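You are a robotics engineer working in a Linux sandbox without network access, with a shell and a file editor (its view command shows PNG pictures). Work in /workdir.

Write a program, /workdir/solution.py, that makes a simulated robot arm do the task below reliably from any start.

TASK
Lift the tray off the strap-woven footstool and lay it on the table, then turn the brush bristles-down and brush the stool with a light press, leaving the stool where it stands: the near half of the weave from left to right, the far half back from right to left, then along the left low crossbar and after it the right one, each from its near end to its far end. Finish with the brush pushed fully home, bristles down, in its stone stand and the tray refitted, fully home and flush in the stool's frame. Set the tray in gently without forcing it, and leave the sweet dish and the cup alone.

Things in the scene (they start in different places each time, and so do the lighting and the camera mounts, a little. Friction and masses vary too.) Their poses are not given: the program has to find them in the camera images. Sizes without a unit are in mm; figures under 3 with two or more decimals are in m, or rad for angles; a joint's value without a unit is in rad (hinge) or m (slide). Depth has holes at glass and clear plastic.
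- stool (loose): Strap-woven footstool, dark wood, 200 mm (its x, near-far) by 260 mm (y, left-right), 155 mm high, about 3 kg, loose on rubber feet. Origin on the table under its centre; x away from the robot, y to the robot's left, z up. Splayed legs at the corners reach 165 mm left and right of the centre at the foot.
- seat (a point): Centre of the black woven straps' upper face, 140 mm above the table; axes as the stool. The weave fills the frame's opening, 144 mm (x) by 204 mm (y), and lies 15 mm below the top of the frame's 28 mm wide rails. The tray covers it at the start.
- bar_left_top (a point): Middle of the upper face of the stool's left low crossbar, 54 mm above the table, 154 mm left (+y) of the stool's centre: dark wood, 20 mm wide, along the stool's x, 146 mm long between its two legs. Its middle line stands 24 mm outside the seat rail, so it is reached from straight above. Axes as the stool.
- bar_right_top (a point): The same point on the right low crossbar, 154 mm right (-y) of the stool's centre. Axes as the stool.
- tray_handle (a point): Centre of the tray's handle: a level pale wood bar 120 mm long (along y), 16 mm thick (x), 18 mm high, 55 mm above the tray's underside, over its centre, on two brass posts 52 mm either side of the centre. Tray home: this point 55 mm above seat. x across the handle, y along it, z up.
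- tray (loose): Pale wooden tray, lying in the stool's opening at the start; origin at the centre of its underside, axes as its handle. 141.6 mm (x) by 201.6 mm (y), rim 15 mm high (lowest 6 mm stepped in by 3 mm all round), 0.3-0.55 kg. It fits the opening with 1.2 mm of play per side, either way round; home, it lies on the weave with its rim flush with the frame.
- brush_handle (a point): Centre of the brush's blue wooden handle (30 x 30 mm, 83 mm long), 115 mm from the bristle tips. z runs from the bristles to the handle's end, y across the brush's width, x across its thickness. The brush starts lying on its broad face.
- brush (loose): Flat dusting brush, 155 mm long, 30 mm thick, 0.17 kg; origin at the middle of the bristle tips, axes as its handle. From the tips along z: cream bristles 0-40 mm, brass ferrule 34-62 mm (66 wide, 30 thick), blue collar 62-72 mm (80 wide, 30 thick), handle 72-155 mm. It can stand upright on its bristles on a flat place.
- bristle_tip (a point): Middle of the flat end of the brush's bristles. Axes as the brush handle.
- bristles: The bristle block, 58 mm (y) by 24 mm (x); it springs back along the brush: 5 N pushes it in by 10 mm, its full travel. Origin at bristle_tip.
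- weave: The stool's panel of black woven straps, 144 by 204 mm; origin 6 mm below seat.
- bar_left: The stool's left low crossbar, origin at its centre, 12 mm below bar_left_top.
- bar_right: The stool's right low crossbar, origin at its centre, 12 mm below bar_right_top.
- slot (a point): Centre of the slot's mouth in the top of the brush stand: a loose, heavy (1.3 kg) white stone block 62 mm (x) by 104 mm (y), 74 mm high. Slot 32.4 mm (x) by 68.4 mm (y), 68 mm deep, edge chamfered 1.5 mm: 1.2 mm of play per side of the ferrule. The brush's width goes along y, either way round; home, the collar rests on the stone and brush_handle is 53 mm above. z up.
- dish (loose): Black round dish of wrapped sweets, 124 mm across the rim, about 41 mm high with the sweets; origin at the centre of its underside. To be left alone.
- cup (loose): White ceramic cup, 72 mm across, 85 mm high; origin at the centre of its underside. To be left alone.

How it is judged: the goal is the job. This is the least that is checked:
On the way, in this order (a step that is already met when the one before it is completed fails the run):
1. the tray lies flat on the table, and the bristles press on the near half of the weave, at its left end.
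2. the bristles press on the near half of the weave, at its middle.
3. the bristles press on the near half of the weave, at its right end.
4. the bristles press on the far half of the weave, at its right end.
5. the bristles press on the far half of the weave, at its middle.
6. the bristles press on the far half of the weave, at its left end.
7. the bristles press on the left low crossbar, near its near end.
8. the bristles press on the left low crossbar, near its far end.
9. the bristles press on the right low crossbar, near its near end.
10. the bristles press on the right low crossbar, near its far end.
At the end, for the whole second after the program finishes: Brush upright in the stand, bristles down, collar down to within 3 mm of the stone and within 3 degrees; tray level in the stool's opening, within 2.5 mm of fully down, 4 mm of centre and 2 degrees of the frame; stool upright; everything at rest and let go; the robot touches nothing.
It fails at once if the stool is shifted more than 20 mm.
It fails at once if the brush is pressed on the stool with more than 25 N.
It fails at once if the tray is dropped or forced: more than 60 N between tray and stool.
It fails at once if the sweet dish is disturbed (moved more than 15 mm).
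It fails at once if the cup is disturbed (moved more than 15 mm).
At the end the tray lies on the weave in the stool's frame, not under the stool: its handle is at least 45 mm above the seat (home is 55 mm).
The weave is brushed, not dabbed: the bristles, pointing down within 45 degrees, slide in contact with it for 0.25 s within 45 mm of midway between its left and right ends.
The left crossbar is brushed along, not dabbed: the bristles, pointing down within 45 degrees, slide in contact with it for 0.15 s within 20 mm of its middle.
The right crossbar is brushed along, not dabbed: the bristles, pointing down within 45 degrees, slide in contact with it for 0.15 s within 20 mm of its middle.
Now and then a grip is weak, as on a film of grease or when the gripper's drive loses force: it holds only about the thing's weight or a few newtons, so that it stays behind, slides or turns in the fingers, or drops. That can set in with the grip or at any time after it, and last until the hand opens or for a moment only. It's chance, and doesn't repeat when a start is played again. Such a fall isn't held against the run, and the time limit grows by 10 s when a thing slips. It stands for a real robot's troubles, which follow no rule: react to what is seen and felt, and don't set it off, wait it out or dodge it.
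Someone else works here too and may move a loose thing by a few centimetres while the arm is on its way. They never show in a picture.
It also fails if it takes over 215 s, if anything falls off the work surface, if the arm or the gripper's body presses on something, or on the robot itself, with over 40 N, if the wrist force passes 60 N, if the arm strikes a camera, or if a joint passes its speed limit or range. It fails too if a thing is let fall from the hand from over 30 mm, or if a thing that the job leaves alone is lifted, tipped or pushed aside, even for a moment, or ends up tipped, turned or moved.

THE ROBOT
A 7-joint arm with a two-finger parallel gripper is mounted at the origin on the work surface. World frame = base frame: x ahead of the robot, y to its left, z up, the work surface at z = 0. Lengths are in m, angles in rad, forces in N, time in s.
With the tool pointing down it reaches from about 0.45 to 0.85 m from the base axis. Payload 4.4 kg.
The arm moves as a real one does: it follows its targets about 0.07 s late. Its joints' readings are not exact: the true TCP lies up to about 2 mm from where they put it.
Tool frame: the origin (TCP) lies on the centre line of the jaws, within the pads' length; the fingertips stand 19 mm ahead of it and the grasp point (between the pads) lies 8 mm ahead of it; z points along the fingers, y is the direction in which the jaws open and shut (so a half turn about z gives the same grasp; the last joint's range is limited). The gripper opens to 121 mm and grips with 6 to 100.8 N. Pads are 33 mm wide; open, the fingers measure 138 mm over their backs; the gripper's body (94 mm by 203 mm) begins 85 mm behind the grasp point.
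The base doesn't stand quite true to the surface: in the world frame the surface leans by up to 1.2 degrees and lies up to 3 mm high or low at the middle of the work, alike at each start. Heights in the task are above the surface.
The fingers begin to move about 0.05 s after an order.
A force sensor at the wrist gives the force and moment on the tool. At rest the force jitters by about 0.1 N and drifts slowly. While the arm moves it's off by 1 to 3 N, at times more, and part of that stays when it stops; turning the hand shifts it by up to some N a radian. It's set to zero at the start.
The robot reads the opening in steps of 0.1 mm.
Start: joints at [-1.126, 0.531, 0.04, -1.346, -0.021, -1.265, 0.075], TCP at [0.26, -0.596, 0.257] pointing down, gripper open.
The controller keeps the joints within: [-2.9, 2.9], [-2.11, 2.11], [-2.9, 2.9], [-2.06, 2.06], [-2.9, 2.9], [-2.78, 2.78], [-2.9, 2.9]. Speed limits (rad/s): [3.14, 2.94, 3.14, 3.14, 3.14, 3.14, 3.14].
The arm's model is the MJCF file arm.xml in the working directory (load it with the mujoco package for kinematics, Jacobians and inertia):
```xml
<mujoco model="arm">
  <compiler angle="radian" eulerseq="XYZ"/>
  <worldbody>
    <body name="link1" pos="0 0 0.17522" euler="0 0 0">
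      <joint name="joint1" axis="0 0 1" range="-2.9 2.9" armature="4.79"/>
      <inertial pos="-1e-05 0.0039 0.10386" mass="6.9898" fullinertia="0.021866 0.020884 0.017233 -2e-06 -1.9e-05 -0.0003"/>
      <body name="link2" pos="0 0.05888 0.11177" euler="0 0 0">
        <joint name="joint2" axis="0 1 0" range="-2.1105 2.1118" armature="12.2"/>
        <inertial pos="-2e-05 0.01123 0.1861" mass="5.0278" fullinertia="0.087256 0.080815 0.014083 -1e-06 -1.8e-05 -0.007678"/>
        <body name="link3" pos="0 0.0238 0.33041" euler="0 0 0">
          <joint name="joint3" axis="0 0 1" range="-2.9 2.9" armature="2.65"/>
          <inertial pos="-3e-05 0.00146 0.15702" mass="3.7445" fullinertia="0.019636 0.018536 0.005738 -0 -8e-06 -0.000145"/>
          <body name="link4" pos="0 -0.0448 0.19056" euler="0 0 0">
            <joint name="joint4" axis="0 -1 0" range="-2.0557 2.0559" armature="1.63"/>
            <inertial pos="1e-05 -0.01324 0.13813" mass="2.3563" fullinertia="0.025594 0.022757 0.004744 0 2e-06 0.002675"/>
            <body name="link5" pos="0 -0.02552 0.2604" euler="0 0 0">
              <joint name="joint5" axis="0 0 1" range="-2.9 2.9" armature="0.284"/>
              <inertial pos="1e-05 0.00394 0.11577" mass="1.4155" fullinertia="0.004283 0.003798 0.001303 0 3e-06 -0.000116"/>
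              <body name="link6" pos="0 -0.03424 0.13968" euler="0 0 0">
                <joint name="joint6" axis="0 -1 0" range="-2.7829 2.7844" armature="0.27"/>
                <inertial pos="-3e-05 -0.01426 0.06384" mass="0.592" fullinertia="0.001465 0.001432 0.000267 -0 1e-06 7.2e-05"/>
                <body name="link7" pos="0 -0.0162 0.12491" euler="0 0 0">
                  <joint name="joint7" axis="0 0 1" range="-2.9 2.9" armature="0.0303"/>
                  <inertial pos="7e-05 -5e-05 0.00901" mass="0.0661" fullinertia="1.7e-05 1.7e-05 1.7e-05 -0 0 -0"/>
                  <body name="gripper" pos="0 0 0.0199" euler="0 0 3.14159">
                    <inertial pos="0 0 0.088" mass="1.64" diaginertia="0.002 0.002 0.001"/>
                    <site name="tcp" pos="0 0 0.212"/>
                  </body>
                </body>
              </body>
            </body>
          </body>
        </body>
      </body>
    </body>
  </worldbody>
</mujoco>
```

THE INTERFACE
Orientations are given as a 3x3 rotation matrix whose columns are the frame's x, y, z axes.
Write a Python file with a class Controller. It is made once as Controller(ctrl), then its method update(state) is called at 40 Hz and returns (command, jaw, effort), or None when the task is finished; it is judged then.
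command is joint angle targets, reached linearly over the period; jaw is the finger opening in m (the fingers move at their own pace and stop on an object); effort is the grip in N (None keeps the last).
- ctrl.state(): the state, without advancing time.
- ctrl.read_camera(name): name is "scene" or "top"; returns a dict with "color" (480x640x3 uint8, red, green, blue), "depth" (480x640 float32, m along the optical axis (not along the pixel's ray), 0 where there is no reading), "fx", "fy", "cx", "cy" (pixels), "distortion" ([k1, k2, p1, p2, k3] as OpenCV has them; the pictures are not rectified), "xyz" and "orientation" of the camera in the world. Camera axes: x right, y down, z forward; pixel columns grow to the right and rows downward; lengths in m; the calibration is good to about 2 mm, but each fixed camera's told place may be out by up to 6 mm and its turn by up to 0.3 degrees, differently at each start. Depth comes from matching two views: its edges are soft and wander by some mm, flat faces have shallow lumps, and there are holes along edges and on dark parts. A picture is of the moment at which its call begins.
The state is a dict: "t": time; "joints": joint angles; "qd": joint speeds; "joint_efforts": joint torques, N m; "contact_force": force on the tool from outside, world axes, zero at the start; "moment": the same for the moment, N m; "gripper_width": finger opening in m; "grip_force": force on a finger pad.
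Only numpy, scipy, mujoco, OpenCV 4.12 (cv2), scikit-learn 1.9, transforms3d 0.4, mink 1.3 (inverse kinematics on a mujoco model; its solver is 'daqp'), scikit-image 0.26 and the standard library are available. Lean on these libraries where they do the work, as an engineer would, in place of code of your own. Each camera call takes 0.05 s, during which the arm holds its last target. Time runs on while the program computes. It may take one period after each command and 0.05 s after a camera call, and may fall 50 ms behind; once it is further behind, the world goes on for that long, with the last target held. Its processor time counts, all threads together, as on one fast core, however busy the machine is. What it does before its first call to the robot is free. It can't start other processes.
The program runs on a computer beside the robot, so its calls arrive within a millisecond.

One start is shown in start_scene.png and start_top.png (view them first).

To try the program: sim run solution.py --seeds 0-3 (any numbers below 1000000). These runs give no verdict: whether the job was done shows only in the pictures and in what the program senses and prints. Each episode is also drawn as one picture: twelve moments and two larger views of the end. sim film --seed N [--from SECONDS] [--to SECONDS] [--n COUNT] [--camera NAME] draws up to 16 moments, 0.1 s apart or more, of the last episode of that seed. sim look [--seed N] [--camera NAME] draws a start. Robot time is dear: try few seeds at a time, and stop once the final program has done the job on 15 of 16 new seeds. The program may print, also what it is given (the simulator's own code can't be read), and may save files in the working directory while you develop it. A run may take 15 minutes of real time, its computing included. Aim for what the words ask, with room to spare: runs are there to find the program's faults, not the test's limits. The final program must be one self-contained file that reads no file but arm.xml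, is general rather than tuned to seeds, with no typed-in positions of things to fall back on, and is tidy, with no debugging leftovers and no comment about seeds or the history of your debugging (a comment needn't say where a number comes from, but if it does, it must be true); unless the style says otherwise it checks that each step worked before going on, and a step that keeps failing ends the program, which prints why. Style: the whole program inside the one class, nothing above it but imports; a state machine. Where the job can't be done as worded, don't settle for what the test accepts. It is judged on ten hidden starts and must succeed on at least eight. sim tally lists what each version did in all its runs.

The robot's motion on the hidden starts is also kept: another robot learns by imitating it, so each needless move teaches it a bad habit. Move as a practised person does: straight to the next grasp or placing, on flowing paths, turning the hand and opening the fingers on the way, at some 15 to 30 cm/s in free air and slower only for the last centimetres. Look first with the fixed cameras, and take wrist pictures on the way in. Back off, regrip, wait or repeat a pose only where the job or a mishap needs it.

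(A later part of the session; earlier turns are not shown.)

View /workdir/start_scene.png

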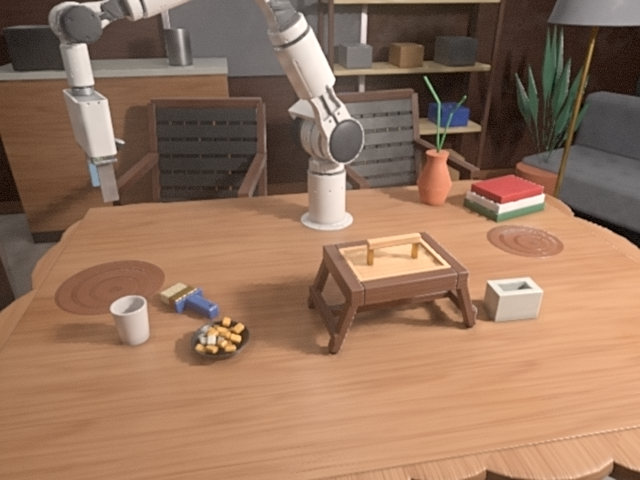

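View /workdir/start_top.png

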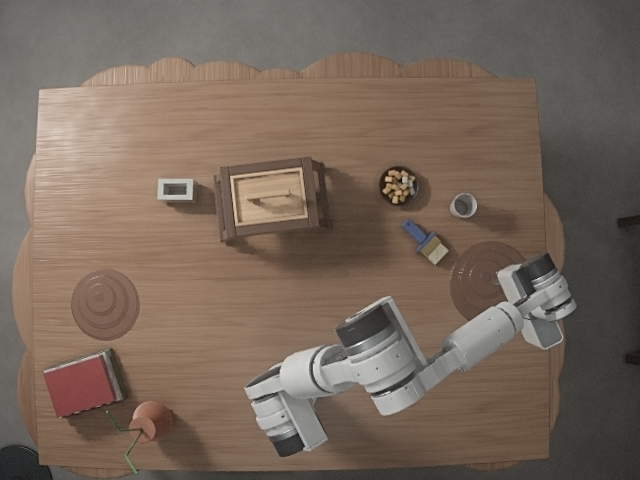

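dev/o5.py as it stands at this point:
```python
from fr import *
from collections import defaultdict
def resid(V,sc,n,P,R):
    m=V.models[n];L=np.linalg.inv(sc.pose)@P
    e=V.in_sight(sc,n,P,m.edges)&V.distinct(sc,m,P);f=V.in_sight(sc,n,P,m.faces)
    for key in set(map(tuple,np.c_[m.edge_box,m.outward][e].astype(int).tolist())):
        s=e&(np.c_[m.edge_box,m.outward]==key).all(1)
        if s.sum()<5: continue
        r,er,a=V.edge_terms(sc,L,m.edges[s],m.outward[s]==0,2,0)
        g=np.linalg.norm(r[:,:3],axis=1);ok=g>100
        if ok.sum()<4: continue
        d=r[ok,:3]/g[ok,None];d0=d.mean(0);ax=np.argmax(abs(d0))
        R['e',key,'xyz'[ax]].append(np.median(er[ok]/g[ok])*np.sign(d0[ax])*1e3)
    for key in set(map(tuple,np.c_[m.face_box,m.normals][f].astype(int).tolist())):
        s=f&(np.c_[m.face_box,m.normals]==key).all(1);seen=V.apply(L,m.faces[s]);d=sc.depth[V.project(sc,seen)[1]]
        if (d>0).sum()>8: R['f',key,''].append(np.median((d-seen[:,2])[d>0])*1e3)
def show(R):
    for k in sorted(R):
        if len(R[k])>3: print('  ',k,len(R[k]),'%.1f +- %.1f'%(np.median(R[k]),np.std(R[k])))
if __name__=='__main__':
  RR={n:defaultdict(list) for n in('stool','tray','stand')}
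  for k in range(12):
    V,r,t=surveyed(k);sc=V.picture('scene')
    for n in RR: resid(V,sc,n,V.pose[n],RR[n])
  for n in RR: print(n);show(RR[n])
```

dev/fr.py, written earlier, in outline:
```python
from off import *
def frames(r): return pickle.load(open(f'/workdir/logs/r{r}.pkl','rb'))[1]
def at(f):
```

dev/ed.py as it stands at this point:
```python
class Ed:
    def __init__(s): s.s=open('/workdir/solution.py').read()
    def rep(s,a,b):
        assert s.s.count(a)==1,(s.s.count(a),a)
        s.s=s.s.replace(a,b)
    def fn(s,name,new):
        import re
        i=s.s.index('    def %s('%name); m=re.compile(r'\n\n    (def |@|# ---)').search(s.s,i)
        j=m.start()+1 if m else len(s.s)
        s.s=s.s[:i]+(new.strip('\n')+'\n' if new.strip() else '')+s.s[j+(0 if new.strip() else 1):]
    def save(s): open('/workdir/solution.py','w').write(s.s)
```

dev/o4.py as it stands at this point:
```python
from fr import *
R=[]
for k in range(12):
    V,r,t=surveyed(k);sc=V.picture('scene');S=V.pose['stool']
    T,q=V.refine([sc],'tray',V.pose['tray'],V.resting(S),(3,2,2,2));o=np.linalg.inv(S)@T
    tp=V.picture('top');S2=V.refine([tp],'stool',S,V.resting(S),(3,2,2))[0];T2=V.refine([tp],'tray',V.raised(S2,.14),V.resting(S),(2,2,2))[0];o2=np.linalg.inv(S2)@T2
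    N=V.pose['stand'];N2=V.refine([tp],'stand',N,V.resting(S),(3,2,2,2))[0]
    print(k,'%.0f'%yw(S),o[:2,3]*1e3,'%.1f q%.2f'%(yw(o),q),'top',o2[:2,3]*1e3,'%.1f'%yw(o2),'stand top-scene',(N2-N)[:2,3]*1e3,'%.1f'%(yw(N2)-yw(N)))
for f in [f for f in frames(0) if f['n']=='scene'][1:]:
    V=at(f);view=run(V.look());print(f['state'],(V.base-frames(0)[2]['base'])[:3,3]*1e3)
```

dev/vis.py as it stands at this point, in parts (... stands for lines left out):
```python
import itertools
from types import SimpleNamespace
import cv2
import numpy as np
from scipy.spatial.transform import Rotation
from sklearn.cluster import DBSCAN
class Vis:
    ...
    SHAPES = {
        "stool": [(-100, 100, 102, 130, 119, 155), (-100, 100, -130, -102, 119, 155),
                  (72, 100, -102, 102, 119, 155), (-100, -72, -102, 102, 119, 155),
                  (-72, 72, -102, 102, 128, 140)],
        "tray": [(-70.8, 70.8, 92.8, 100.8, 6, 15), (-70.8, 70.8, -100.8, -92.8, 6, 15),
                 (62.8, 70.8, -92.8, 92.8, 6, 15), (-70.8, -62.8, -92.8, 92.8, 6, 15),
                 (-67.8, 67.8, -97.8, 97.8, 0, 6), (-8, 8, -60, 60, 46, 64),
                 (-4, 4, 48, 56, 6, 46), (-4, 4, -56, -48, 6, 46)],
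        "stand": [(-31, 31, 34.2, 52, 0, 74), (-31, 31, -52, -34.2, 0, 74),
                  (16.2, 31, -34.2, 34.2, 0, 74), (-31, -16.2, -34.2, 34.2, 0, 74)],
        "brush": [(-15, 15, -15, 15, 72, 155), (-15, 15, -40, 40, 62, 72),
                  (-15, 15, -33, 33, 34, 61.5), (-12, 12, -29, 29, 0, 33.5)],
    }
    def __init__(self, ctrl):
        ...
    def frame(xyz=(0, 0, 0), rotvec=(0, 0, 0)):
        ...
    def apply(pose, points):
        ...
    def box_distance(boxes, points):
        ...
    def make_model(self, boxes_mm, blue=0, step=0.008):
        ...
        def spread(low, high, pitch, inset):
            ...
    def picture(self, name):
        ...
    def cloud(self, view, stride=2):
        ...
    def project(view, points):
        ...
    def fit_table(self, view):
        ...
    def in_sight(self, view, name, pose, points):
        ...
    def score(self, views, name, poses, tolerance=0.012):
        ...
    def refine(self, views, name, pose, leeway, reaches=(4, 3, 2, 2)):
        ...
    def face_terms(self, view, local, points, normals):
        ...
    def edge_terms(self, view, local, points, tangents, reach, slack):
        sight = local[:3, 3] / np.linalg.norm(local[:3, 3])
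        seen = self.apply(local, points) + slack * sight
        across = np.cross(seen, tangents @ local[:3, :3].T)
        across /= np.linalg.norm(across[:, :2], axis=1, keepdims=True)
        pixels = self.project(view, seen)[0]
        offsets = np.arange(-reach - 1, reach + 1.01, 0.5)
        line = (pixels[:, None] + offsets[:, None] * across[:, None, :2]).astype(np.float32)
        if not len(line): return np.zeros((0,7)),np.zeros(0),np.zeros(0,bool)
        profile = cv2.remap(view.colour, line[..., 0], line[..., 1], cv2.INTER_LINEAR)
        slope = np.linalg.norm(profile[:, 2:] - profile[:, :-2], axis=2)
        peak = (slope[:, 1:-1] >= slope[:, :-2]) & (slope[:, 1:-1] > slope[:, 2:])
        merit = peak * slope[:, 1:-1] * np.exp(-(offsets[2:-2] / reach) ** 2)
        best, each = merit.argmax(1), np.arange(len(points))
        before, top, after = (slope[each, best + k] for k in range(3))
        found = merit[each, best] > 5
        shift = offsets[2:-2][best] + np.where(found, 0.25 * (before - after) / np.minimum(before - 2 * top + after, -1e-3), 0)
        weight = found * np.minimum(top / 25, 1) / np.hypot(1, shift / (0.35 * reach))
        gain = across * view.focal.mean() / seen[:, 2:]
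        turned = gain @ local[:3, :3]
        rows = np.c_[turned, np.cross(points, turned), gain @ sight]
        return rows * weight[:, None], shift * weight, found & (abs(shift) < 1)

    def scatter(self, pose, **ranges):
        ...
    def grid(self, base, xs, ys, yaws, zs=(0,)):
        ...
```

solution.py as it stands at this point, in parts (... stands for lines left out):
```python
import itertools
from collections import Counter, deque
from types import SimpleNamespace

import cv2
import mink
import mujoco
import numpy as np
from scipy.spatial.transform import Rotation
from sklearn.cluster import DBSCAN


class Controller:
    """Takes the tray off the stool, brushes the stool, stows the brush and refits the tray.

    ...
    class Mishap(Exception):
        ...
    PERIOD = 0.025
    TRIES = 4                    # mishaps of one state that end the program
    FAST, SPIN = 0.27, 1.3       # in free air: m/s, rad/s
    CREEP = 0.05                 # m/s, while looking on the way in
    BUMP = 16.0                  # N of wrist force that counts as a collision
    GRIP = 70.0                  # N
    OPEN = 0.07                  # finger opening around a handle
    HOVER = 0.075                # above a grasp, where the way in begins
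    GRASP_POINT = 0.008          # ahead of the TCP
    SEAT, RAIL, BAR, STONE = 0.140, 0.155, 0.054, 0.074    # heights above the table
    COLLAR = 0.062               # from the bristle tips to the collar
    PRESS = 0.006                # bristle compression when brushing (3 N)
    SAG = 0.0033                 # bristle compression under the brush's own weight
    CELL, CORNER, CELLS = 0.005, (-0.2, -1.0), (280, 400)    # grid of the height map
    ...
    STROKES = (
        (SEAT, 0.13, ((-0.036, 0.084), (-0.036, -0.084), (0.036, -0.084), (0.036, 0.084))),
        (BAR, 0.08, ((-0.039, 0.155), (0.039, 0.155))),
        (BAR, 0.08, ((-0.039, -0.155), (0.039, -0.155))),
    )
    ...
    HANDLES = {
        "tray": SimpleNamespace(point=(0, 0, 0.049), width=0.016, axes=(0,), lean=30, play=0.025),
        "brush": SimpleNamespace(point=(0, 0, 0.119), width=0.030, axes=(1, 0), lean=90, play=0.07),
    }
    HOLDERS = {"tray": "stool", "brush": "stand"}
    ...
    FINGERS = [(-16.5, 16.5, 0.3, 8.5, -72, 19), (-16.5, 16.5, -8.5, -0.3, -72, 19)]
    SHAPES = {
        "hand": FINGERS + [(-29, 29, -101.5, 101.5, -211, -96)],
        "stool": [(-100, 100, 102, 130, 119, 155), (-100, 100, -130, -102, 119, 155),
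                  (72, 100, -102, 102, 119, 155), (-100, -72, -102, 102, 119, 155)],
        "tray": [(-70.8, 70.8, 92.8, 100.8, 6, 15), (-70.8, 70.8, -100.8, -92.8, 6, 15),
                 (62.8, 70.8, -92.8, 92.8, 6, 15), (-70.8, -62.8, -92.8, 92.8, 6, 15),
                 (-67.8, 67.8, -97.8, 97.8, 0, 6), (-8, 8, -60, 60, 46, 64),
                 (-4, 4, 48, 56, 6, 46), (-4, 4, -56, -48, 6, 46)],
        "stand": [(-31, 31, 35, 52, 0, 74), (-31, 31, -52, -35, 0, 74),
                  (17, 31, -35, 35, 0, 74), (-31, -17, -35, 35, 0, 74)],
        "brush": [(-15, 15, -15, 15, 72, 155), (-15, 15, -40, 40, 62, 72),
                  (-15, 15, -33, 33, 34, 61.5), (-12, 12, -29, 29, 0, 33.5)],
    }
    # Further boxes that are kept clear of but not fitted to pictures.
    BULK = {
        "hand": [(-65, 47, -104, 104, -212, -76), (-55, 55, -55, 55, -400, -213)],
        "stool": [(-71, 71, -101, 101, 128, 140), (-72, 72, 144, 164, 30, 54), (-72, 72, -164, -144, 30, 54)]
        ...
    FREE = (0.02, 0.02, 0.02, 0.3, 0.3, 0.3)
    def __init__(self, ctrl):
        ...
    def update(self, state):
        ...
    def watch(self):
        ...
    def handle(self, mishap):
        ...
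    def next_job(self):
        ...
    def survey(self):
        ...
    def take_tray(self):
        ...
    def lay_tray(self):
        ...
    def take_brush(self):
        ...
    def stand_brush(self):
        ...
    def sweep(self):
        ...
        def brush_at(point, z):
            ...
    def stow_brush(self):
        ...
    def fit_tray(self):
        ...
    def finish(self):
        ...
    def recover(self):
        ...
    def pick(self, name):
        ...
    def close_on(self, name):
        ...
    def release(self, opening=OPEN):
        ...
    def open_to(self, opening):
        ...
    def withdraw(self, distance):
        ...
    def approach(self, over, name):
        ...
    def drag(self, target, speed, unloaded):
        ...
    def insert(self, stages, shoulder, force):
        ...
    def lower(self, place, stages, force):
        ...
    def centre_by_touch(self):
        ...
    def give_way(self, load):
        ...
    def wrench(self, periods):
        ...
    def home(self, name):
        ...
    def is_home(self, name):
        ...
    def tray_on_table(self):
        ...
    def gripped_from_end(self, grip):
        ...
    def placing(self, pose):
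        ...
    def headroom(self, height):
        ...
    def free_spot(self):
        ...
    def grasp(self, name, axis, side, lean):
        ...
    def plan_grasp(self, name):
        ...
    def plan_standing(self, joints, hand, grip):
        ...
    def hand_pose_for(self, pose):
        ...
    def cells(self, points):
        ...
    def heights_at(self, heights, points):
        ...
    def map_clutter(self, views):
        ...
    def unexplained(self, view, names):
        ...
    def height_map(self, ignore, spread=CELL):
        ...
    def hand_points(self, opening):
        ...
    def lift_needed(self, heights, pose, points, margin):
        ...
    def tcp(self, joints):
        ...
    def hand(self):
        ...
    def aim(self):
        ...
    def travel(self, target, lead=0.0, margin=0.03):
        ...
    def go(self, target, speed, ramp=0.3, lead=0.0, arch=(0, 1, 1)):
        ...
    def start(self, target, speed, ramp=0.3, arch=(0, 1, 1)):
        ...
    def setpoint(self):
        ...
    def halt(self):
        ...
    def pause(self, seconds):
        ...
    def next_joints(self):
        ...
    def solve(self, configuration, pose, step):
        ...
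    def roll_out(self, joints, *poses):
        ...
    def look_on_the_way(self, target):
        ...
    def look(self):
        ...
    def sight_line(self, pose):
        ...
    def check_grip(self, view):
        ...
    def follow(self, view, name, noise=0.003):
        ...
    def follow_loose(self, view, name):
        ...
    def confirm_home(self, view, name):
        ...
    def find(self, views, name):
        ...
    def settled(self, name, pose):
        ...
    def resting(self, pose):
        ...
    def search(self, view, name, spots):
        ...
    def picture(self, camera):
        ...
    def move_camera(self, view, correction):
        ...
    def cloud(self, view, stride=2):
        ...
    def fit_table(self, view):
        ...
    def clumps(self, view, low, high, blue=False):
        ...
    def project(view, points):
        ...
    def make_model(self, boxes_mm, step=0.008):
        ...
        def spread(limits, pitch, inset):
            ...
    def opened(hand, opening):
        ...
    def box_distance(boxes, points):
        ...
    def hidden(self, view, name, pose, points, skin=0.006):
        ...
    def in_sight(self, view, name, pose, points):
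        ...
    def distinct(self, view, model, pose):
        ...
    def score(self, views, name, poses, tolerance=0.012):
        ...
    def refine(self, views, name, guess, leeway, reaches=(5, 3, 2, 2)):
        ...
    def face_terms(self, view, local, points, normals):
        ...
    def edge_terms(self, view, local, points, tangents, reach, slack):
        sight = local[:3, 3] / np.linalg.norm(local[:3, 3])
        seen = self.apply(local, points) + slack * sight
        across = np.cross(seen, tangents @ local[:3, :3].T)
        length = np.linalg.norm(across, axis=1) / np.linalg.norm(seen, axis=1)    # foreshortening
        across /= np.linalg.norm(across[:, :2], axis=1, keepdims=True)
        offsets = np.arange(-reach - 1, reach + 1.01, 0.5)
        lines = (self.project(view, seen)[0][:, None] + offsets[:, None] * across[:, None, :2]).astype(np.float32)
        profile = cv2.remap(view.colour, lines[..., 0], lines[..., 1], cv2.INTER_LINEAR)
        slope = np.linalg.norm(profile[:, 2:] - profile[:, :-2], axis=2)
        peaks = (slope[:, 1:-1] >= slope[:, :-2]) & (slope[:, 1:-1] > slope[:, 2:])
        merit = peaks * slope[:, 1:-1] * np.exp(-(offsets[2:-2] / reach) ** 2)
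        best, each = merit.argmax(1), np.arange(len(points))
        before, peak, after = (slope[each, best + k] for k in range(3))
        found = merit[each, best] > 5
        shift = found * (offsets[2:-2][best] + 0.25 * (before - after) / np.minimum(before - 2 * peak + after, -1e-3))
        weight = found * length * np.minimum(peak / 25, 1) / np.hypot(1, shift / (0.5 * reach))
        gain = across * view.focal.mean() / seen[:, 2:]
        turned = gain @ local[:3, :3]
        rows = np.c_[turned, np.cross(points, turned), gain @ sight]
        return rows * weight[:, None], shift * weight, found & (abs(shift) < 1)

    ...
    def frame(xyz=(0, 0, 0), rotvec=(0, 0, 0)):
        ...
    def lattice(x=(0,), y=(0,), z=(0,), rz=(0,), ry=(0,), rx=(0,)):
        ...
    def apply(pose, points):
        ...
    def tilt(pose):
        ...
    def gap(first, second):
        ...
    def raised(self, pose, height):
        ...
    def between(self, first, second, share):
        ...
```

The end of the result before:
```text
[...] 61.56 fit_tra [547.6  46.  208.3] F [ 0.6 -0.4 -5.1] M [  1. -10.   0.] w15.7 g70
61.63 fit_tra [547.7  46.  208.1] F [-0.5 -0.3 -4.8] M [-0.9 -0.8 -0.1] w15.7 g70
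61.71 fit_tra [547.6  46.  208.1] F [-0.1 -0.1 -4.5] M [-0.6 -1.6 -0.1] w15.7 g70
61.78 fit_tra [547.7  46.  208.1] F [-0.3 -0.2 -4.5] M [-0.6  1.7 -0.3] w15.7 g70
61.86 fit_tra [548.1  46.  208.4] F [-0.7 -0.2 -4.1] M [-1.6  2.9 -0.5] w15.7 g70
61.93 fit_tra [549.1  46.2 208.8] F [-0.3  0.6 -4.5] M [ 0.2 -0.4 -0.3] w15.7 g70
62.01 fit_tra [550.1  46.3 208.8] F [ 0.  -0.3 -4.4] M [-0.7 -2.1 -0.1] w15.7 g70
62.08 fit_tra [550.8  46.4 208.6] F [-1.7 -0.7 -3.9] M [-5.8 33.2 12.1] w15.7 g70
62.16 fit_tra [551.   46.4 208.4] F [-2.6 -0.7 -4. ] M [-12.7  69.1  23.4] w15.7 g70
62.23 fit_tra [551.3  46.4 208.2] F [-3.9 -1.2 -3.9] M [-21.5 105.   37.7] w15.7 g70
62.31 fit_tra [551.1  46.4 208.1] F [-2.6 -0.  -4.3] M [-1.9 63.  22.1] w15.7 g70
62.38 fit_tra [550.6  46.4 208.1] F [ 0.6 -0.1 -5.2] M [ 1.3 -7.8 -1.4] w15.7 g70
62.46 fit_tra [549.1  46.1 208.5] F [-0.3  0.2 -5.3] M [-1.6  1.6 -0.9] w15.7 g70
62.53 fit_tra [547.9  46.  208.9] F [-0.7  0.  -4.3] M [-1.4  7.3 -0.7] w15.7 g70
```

```bash
cd /workdir/dev; python fr.py 1 >/dev/null 2>&1; cat > o6.py <<'E'
from o5 import *
R=defaultdict(lambda:defaultdict(list))
for r in sys.argv[1:]:
  for f in [f for f in frames(r) if f['n']=='scene'][1:]:
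    V=at(f);view=run(V.look())
    resid(V,view,'hand',V.pose['hand'],R['hand'])
    if V.held:
        T,q=V.refine([view],V.held,V.pose[V.held],(.003,)*3+(1e-5,1e-5,.02));resid(V,view,V.held,T,R[V.held]) 
for n in R: print(n);show(R[n])
E
python o6.py 0 1
```

View /workdir/dev/a.png

```text
hand
   ('e', (0, -1, -1, 0), 'x') 10 0.3 +- 0.7
   ('e', (0, -1, -1, 0), 'y') 4 1.0 +- 1.0
   ('e', (0, -1, 1, 0), 'x') 8 -0.4 +- 0.5
   ('e', (0, -1, 1, 0), 'y') 5 1.0 +- 1.1
   ('e', (0, 0, -1, 1), 'z') 4 -1.0 +- 1.1
   ('e', (0, 0, 1, 1), 'z') 8 0.1 +- 1.0
   ('e', (0, 1, -1, 0), 'x') 13 0.3 +- 0.7
   ('e', (0, 1, -1, 0), 'y') 7 0.3 +- 1.2
   ('e', (0, 1, 1, 0), 'x') 19 0.1 +- 0.8
   ('e', (0, 1, 1, 0), 'y') 4 1.2 +- 1.4
   ('e', (1, -1, -1, 0), 'x') 19 -0.2 +- 1.0
   ('e', (1, -1, 1, 0), 'x') 6 -0.2 +- 1.1
   ('e', (1, -1, 1, 0), 'y') 6 -1.2 +- 1.5
   ('e', (1, 0, -1, 1), 'y') 6 -0.6 +- 0.9
   ('e', (1, 0, -1, 1), 'z') 12 0.3 +- 0.2
   ('e', (1, 1, -1, 0), 'x') 15 -0.0 +- 0.9
   ('e', (1, 1, -1, 0), 'y') 6 -1.3 +- 0.8
   ('e', (1, 1, 1, 0), 'x') 14 -0.5 +- 0.7
   ('e', (1, 1, 1, 0), 'y') 4 -0.7 +- 0.7
   ('e', (2, -1, 0, -1), 'x') 5 -0.7 +- 0.7
   ('e', (2, -1, 0, -1), 'z') 14 -2.6 +- 0.8
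   ('e', (2, -1, 0, 1), 'z') 6 -0.1 +- 1.3
   ('e', (2, 0, -1, -1), 'y') 4 -0.3 +- 1.6
   ('e', (2, 0, -1, -1), 'z') 20 -1.1 +- 1.6
   ('e', (2, 0, -1, 1), 'y') 5 1.6 +- 0.8
   ('e', (2, 0, -1, 1), 'z') 14 -0.5 +- 0.8
   ('e', (2, 0, 1, -1), 'z') 20 -1.6 +- 1.6
   ('e', (2, 0, 1, 1), 'z') 9 -0.6 +- 0.3
   ('e', (2, 1, 0, -1), 'x') 4 -0.2 +- 1.4
   ('e', (2, 1, 0, -1), 'z') 14 0.3 +- 1.6
   ('e', (2, 1, 0, 1), 'x') 7 -0.3 +- 1.0
   ('e', (2, 1, 0, 1), 'z') 11 0.0 +- 0.8
   ('f', (0, 0, -1, 0), '') 4 1.0 +- 3.3
   ('f', (0, 0, 1, 0), '') 9 -2.5 +- 1.5
   ('f', (1, 0, -1, 0), '') 18 -1.9 +- 2.1
   ('f', (1, 0, 1, 0), '') 4 2.1 +- 4.3
   ('f', (1, 1, 0, 0), '') 6 4.0 +- 2.0
   ('f', (2, -1, 0, 0), '') 10 0.3 +- 20.6
   ('f', (2, 0, -1, 0), '') 18 1.3 +- 4.8
   ('f', (2, 0, 0, -1), '') 26 -4.7 +- 3.6
   ('f', (2, 0, 1, 0), '') 10 1.4 +- 1.5
   ('f', (2, 1, 0, 0), '') 18 0.0 +- 9.6
tray
   ('e', (1, 0, -1, -1), 'y') 4 -1.3 +- 0.4
   ('e', (1, 0, -1, 1), 'y') 6 -0.5 +- 0.4
   ('e', (1, 0, 1, 1), 'y') 6 0.2 +- 0.9
   ('e', (2, -1, 0, 1), 'z') 5 -1.8 +- 1.4
   ('e', (2, 1, 0, -1), 'z') 5 -3.7 +- 0.8
   ('e', (2, 1, 0, 1), 'z') 5 2.4 +- 1.2
   ('e', (3, -1, 0, 1), 'z') 6 0.9 +- 1.8
   ('e', (3, 1, 0, 1), 'z') 6 -0.4 +- 0.6
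   ('e', (4, 0, -1, -1), 'y') 4 -0.2 +- 0.3
   ('e', (4, 1, 0, -1), 'z') 5 -0.3 +- 0.6
   ('e', (5, -1, 0, 1), 'z') 6 0.3 +- 0.4
   ('e', (5, 1, 0, -1), 'z') 5 2.2 +- 1.2
   ('e', (5, 1, 0, 1), 'z') 5 -0.7 +- 0.6
   ('e', (6, -1, -1, 0), 'y') 6 -1.6 +- 0.3
   ('e', (6, 1, -1, 0), 'y') 6 -0.4 +- 1.2
   ('e', (6, 1, 1, 0), 'y') 6 2.0 +- 0.3
   ('e', (7, -1, -1, 0), 'y') 4 -2.1 +- 0.2
   ('e', (7, 1, -1, 0), 'y') 6 -0.7 +- 0.7
   ('e', (7, 1, 1, 0), 'y') 6 1.7 +- 0.5
   ('f', (0, 0, -1, 0), '') 6 1.8 +- 1.2
   ('f', (0, 0, 0, 1), '') 4 13.1 +- 6.1
   ('f', (1, 0, -1, 0), '') 4 8.9 +- 0.9
   ('f', (1, 0, 0, 1), '') 6 3.5 +- 6.8
   ('f', (2, 0, 0, 1), '') 6 1.9 +- 1.5
   ('f', (2, 1, 0, 0), '') 6 3.8 +- 1.5
   ('f', (4, 0, 0, 1), '') 6 -2.1 +- 0.6
   ('f', (4, 1, 0, 0), '') 5 23.4 +- 8.5
   ('f', (5, 1, 0, 0), '') 5 4.4 +- 2.6
brush
   ('e', (0, -1, -1, 0), 'x') 4 -0.7 +- 1.2
   ('e', (0, -1, 0, 1), 'z') 5 -0.3 +- 1.4
   ('e', (0, 1, -1, 0), 'x') 5 -1.9 +- 0.7
   ('e', (1, -1, 0, 1), 'x') 4 0.6 +- 0.6
   ('e', (1, -1, 0, 1), 'z') 6 -1.4 +- 0.8
   ('e', (1, 0, -1, -1), 'z') 7 0.5 +- 0.6
   ('e', (1, 0, -1, 1), 'z') 7 -1.4 +- 1.0
   ('e', (1, 1, 0, 1), 'x') 4 -1.4 +- 0.6
   ('e', (1, 1, 0, 1), 'z') 6 -1.4 +- 1.3
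   ('e', (2, -1, -1, 0), 'x') 5 0.1 +- 0.9
   ('e', (2, -1, 1, 0), 'x') 4 0.9 +- 0.5
   ('e', (2, 0, -1, -1), 'z') 6 0.4 +- 0.3
   ('e', (2, 1, -1, 0), 'x') 5 -0.6 +- 0.6
   ('e', (3, -1, -1, 0), 'x') 5 -1.1 +- 0.9
   ('e', (3, 0, -1, -1), 'z') 6 -1.2 +- 0.7
   ('e', (3, 1, -1, 0), 'x') 5 0.5 +- 0.4
   ('f', (0, -1, 0, 0), '') 5 2.4 +- 7.5
   ('f', (0, 0, -1, 0), '') 8 0.1 +- 1.7
   ('f', (1, 0, 0, 1), '') 4 0.8 +- 2.8
   ('f', (2, -1, 0, 0), '') 4 0.4 +- 1.3
   ('f', (3, -1, 0, 0), '') 4 -1.1 +- 3.9
```

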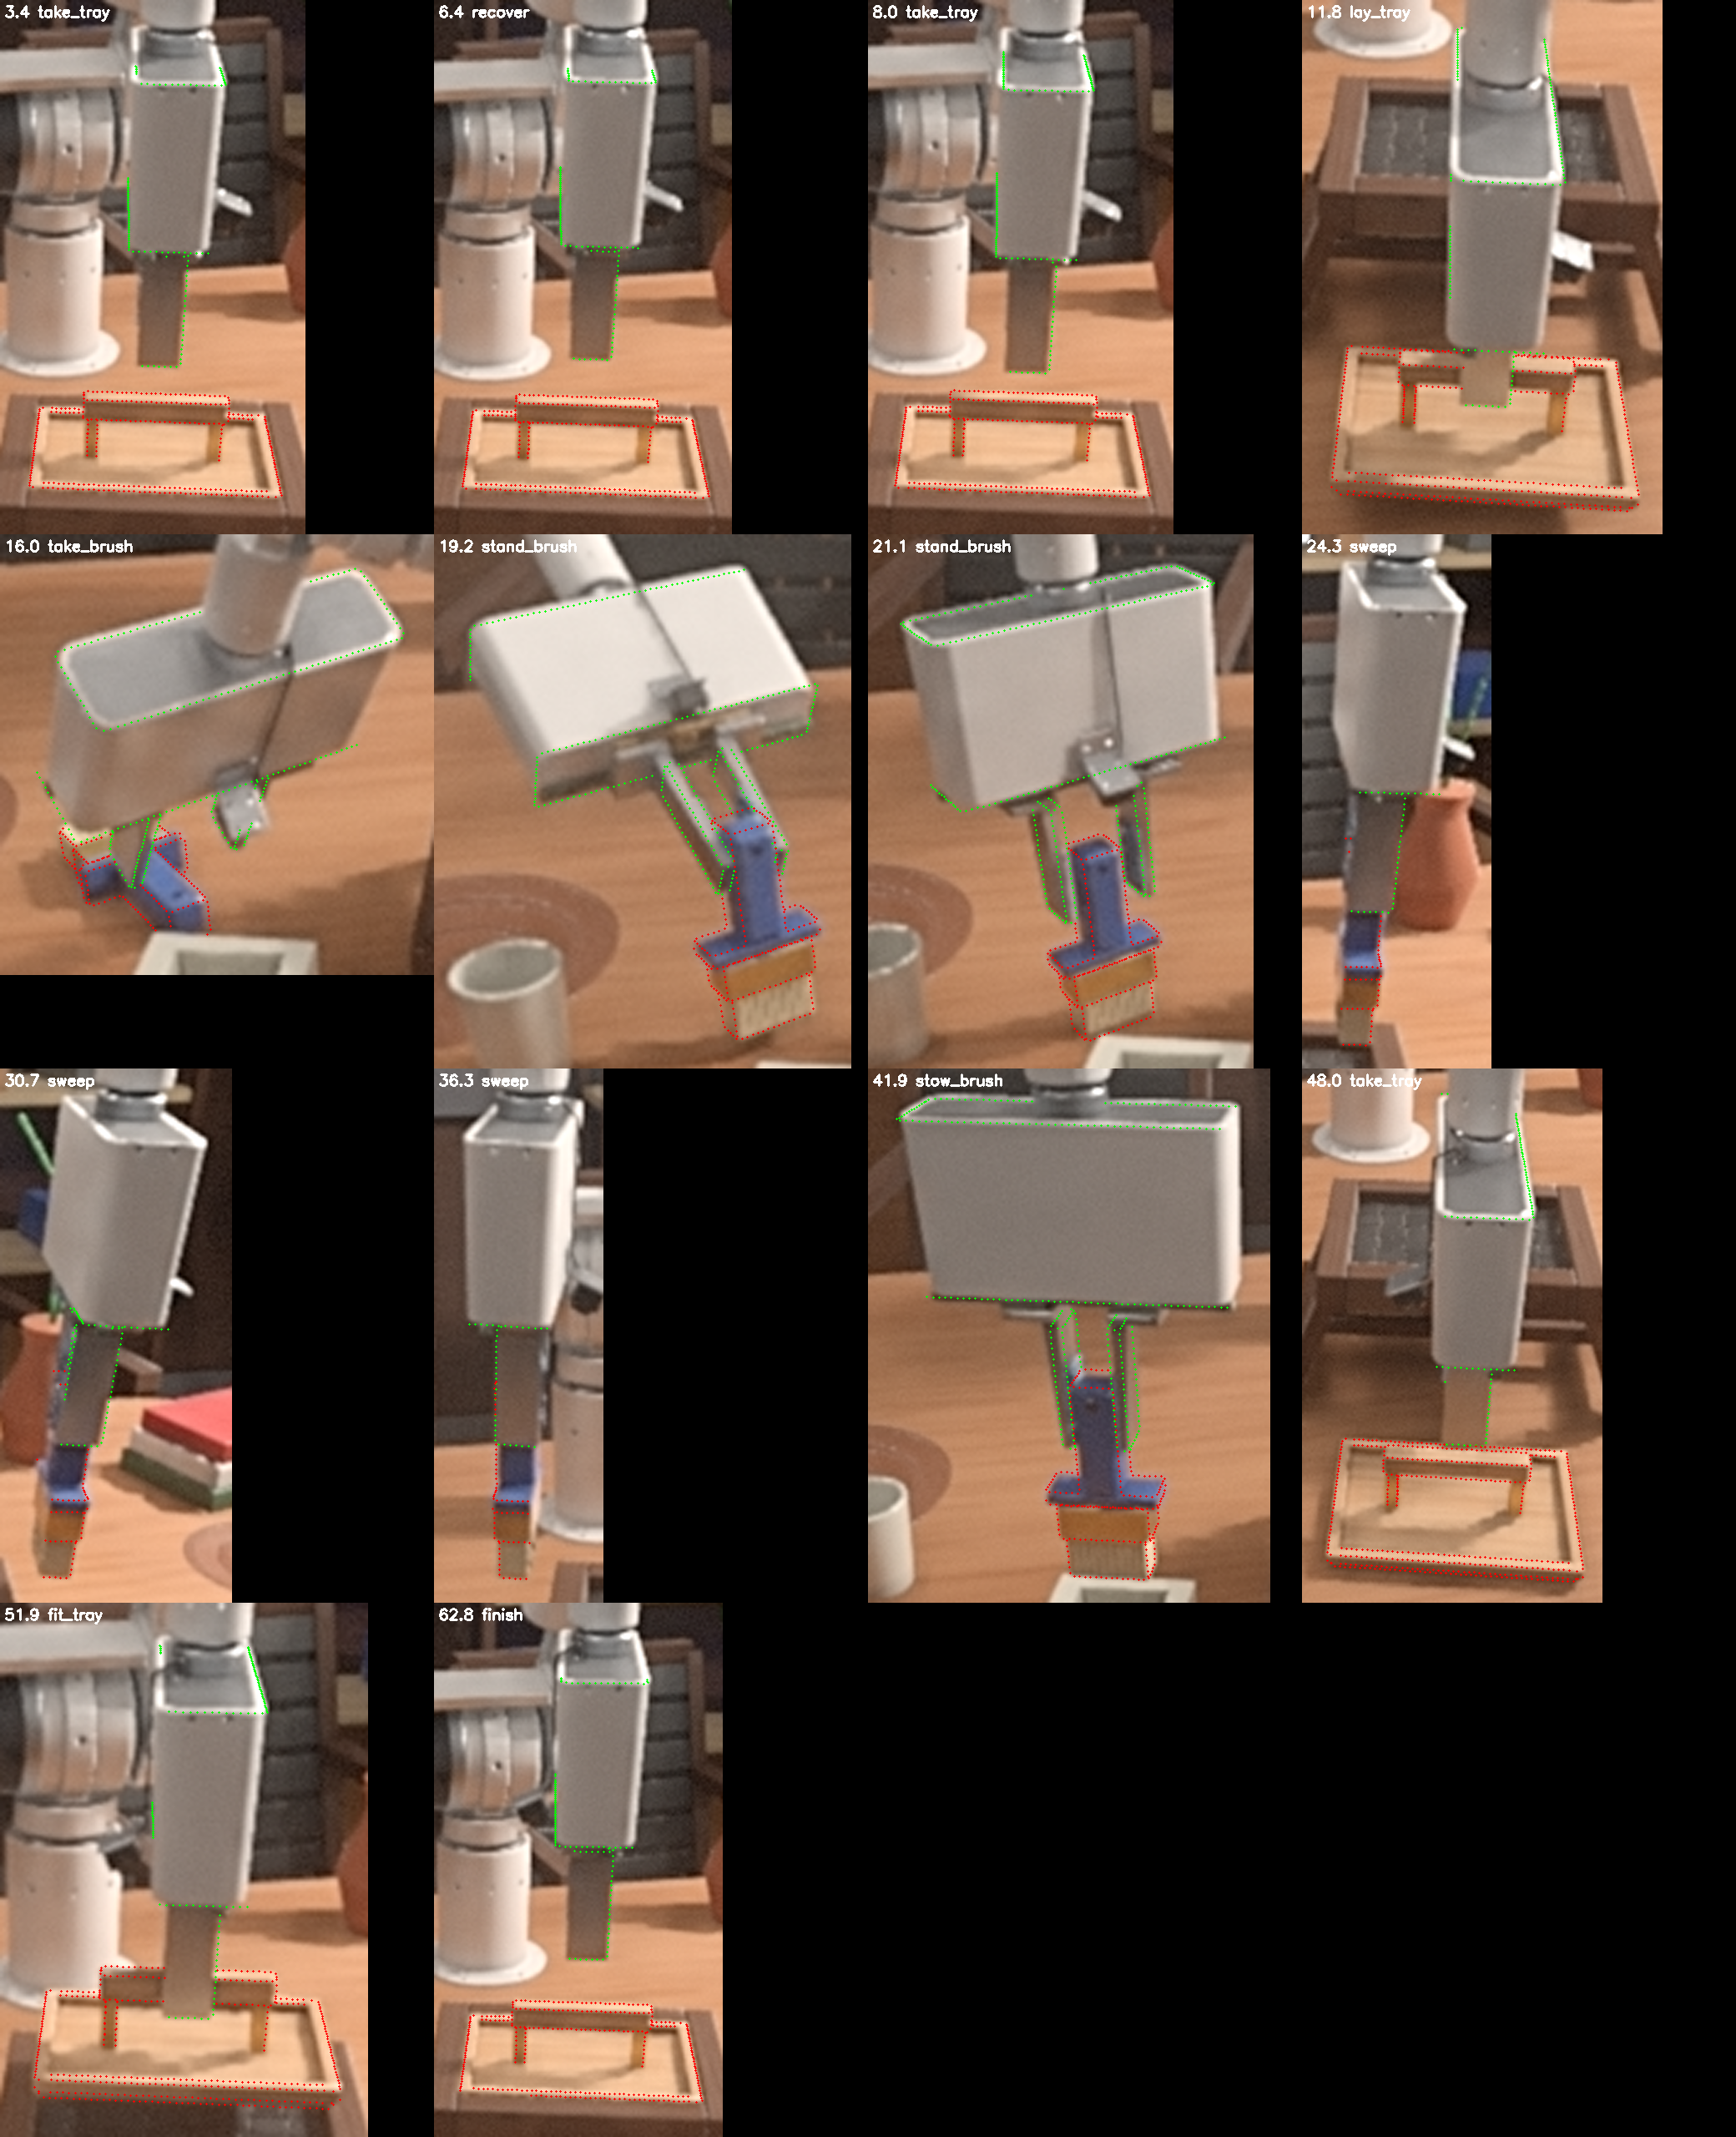

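```bash
cd /workdir/dev; python - <<'E'
s=open('fr.py').read()
s=s.replace(";return V\n",";V.scene_camera=V.picture('scene') if f['n']=='scene' else None;return V\n")
open('fr.py','w').write(s)
E
cat > o7.py <<'E'
from fr import *
ims=[]
for r in(0,1):
  for f in [f for f in frames(r) if f['n']=='scene' and f['held']=='tray'][:2]:
    V=at(f);view=run(V.look());T,q=V.refine([view],'tray',V.pose['tray'],(.003,)*3+(1e-5,1e-5,.02));ims.append(overlay(V,view,'tray',T,7,5))
sheet(ims,2,'dev/a.png')
E
python o7.py
```

View /workdir/dev/a.png

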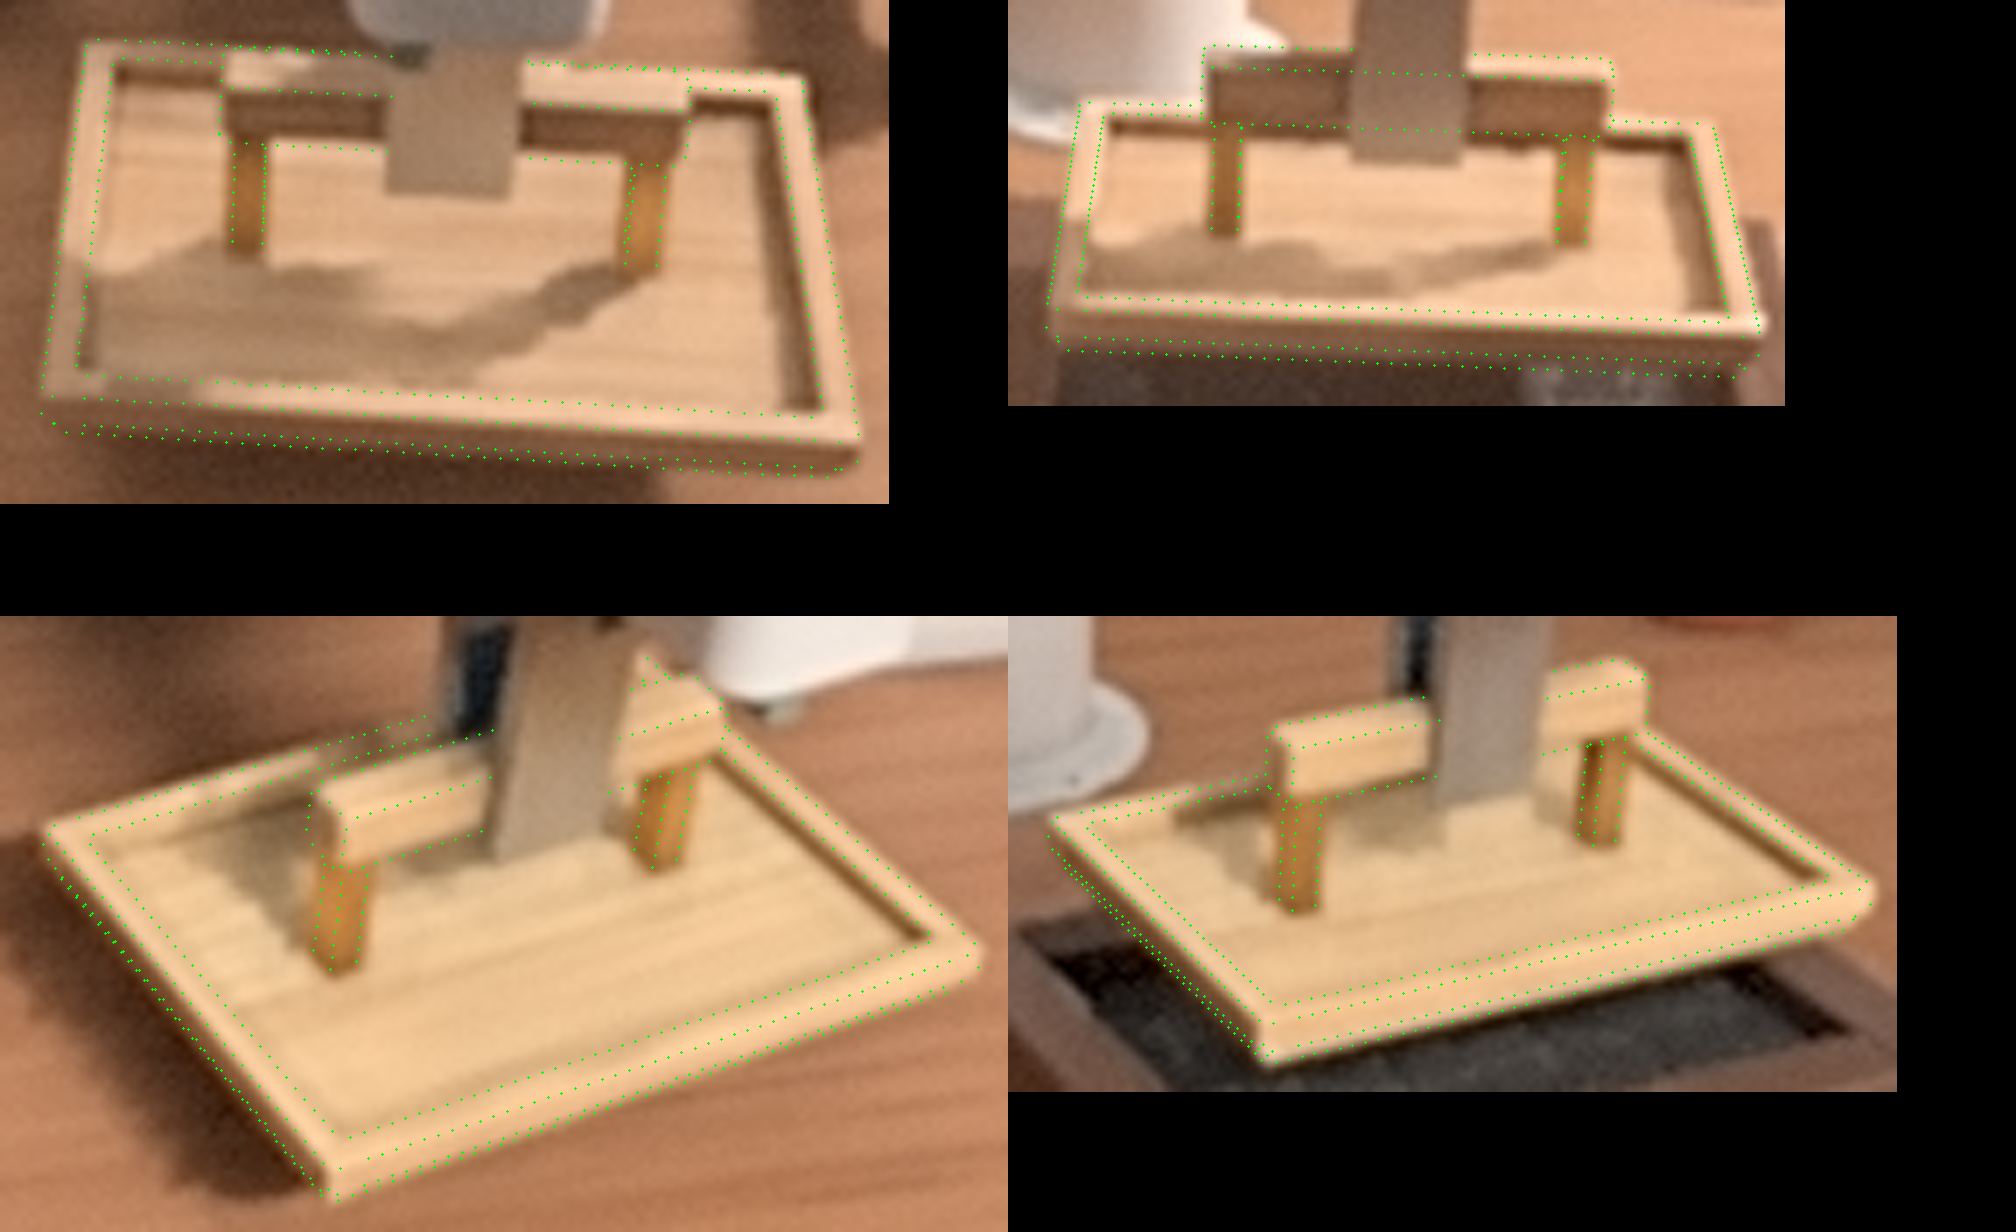

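```bash
cd /workdir/dev; python - <<'E'
from ed import Ed
e=Ed()
e.rep('''        lines = (self.project(view, seen)[0][:, None] + offsets[:, None] * across[:, None, :2]).astype(np.float32)
''','''        pixels = self.project(view, seen)[0]
        lines = (pixels[:, None] + offsets[:, None] * across[:, None, :2]).astype(np.float32)
''')
e.rep('''        weight = found * length''','''        if reach <= 3:    # once close, an edge in the picture belongs to the nearest edge of the model
            nearest = KDTree(pixels).query(pixels + shift[:, None] * across[:, :2])[1]
            rival = np.sum((pixels[nearest] - pixels) * across[:, :2], axis=1)
            found &= abs(shift) <= abs(shift - rival) + 0.2
        weight = found * length''')
e.rep("from scipy.spatial.transform","from scipy.spatial import KDTree\nfrom scipy.spatial.transform")
e.rep("(-4, 4, 48, 56, 6, 46), (-4, 4, -56, -48, 6, 46)]","(-4.5, 4.5, 47.5, 56.5, 6, 46), (-4.5, 4.5, -56.5, -47.5, 6, 46)]")
e.save()
E
cat > o8.py <<'E'
from fr import *
for r in sys.argv[1:]:
  for f in [f for f in frames(r) if f['n']=='scene'][1:]:
    V=at(f);view=run(V.look());S=V.pose['stool'];o='%s %.1f %-10s stool0 %.2f'%(r,f['st']['t'],f['state'],yw(S))
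    T,q=V.refine([view],'stool',S,V.resting(S),(4,3,2,2,2));o+=' stool %+.2f %s q%.2f'%(yw(T)-yw(S),(T-S)[:2,3]*1e3,q)
    P=V.pose['tray'];T,q=V.refine([view],'tray',P,(.01,.01,.01,1e-5,1e-5,.02) if V.held=='tray' else V.resting(P),(4,3,2,2,2));o+=' tray %+.2f %s q%.2f %s'%(yw(T)-yw(P),(T-P)[:3,3]*1e3,q,V.held)
    print(o)
E
python o8.py 0 1; python o4.py | head -12
```

```text
0 3.4 take_tray  stool0 -13.92 stool -0.05 [0.3 0.4] q0.91 tray +0.01 [0.5 1.6 0. ] q0.85 None
0 6.4 recover    stool0 -13.95 stool -0.02 [0.1 0.6] q0.87 tray -0.32 [-1.1  0.3  0. ] q0.87 None
0 8.0 take_tray  stool0 -13.91 stool -0.10 [0.2 0.5] q0.88 tray -0.11 [-1.5  0.3  0. ] q0.84 None
0 11.8 lay_tray   stool0 -13.99 stool +0.15 [0.3 0.1] q0.83 tray -0.38 [ 3.  -1.5  1.6] q0.81 tray
0 16.0 take_brush stool0 -13.99 stool +0.08 [0.6 0.4] q0.83 tray -0.64 [ 1.3 -0.7  0. ] q0.86 None
0 19.2 stand_brush stool0 -13.99 stool +0.13 [0.6 0.3] q0.84 tray -0.67 [ 1.3 -0.7  0. ] q0.84 brush
0 21.1 stand_brush stool0 -13.99 stool +0.13 [0.6 0.4] q0.87 tray -0.65 [ 1.2 -0.7  0. ] q0.84 None
0 24.3 sweep      stool0 -13.99 stool +0.07 [0.8 0.3] q0.84 tray -0.66 [ 1.3 -0.7  0. ] q0.85 brush
0 30.7 sweep      stool0 -13.92 stool +0.21 [-0.   0.6] q0.83 tray -0.69 [ 1.3 -0.7  0. ] q0.84 brush
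0 36.3 sweep      stool0 -13.79 stool -0.08 [-0.1  0.5] q0.83 tray -0.64 [ 1.3 -0.7  0. ] q0.86 brush
0 41.9 stow_brush stool0 -13.87 stool -0.01 [0.2 0.4] q0.85 tray -0.66 [ 1.2 -0.7  0. ] q0.85 brush
0 48.0 take_tray  stool0 -13.87 stool +0.10 [-0.1  0.6] q0.82 tray -0.66 [ 1.1 -0.7  0. ] q0.86 None
0 51.9 fit_tray   stool0 -13.87 stool +0.11 [ 0.5 -0.1] q0.85 tray -0.39 [ 1.9 -0.3  0.8] q0.76 tray
0 62.8 finish     stool0 -13.89 stool -0.21 [-0.4  0.7] q0.88 tray +0.38 [-0.5 -0.   0. ] q0.71 None
1 3.7 take_tray  stool0 12.53 stool +0.02 [-0.1  0.1] q0.84 tray +0.38 [-0.2 -0.5  0. ] q0.86 None
1 7.9 lay_tray   stool0 12.53 stool +0.37 [-0.2 -0.1] q0.84 tray -0.31 [-0.2 -0.1 -0.1] q0.79 tray
1 12.6 take_brush stool0 12.53 stool +0.38 [-0.3 -0.3] q0.84 tray -0.28 [ 2.   1.6 -0. ] q0.78 None
1 15.9 stand_brush stool0 12.53 stool +0.27 [-0.3 -0.2] q0.83 tray +0.04 [ 0.5 -2.  -0. ] q0.81 brush
1 17.7 stand_brush stool0 12.53 stool +0.35 [-0.6 -0.2] q0.84 tray +0.01 [ 0.5 -2.  -0. ] q0.80 None
1 21.2 sweep      stool0 12.53 stool +0.32 [-0.2 -0.4] q0.84 tray +0.04 [ 0.5 -2.  -0. ] q0.79 brush
1 27.3 sweep      stool0 12.53 stool +0.33 [-0.2 -0.2] q0.85 tray +0.07 [ 0.5 -1.9 -0. ] q0.81 brush
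1 32.4 sweep      stool0 12.53 stool +0.27 [-0.6 -0.2] q0.82 tray +0.08 [ 0.5 -2.   0. ] q0.79 brush
1 38.2 stow_brush stool0 12.53 stool +0.28 [ 0.4 -0.1] q0.83 tray +0.03 [ 0.6 -2.   0. ] q0.79 brush
1 48.5 take_tray  stool0 12.53 stool +0.35 [-1.  -0.3] q0.81 tray +0.21 [ 0.2 -2.1 -0. ] q0.78 None
1 52.6 fit_tray   stool0 12.53 stool +0.29 [-2.1 -0.6] q0.80 tray -0.09 [ 0.1 -1.8 -0.8] q0.71 tray
1 72.4 recover    stool0 12.53 stool +0.40 [-1.8 -0.6] q0.80 tray -0.09 [-1.7  0.1 -0.3] q0.70 tray
1 73.1 fit_tray   stool0 12.53 stool +0.22 [-1.8 -0.6] q0.79 tray -0.15 [-2.   0.2 -0.7] q0.74 tray
1 85.1 finish     stool0 12.53 stool -0.01 [0.1 0.1] q0.85 tray -0.19 [-1.4  0.9 -0. ] q0.82 None
0 -14 [0.8 0.9] -0.0 q0.85 top [-0.  -0.3] 0.1 stand top-scene [-1.6 -1.7] 0.0
1 13 [-0.3 -0.5] 0.4 q0.86 top [0.7 0.3] 0.1 stand top-scene [ 2.7 -1.6] 1.0
2 -6 [1.3 0.7] 0.2 q0.81 top [-0.   0.2] 0.1 stand top-scene [ 0.  -2.4] -0.4
3 -12 [1.1 0.9] 0.1 q0.85 top [-0.3 -0.1] -0.0 stand top-scene [-0.5 -2.5] -0.3
4 2 [1.6 0.2] 0.1 q0.84 top [-0.3 -0.1] 0.1 stand top-scene [ 1.9 -0.3] 0.5
5 -12 [1.7 0.7] 0.2 q0.82 top [-0.2 -0.9] 0.3 stand top-scene [ 1.6 -0.5] -0.3
6 -3 [-0.5  1.1] -0.1 q0.86 top [-0.7  0. ] 0.1 stand top-scene [-0.1  0.7] -0.1
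7 -8 [2.  0.4] 0.1 q0.86 top [ 0.3 -0.6] 0.3 stand top-scene [-0.  -2.9] 0.5
8 8 [0.3 0.1] -0.0 q0.85 top [ 0.  -0.4] 0.1 stand top-scene [ 0.8 -0.5] -0.0
9 8 [ 0.6 -0.4] 0.1 q0.88 top [ 0.5 -0.4] 0.2 stand top-scene [ 2.5 -3.3] -1.0
10 -13 [1.1 0.9] 0.2 q0.84 top [0.  0.1] -0.1 stand top-scene [3.2 0.3] 0.0
11 -10 [3.4 0.5] 0.2 q0.78 top [-0.9 -0. ] 0.1 stand top-scene [-0.5  1.5] -0.6
```

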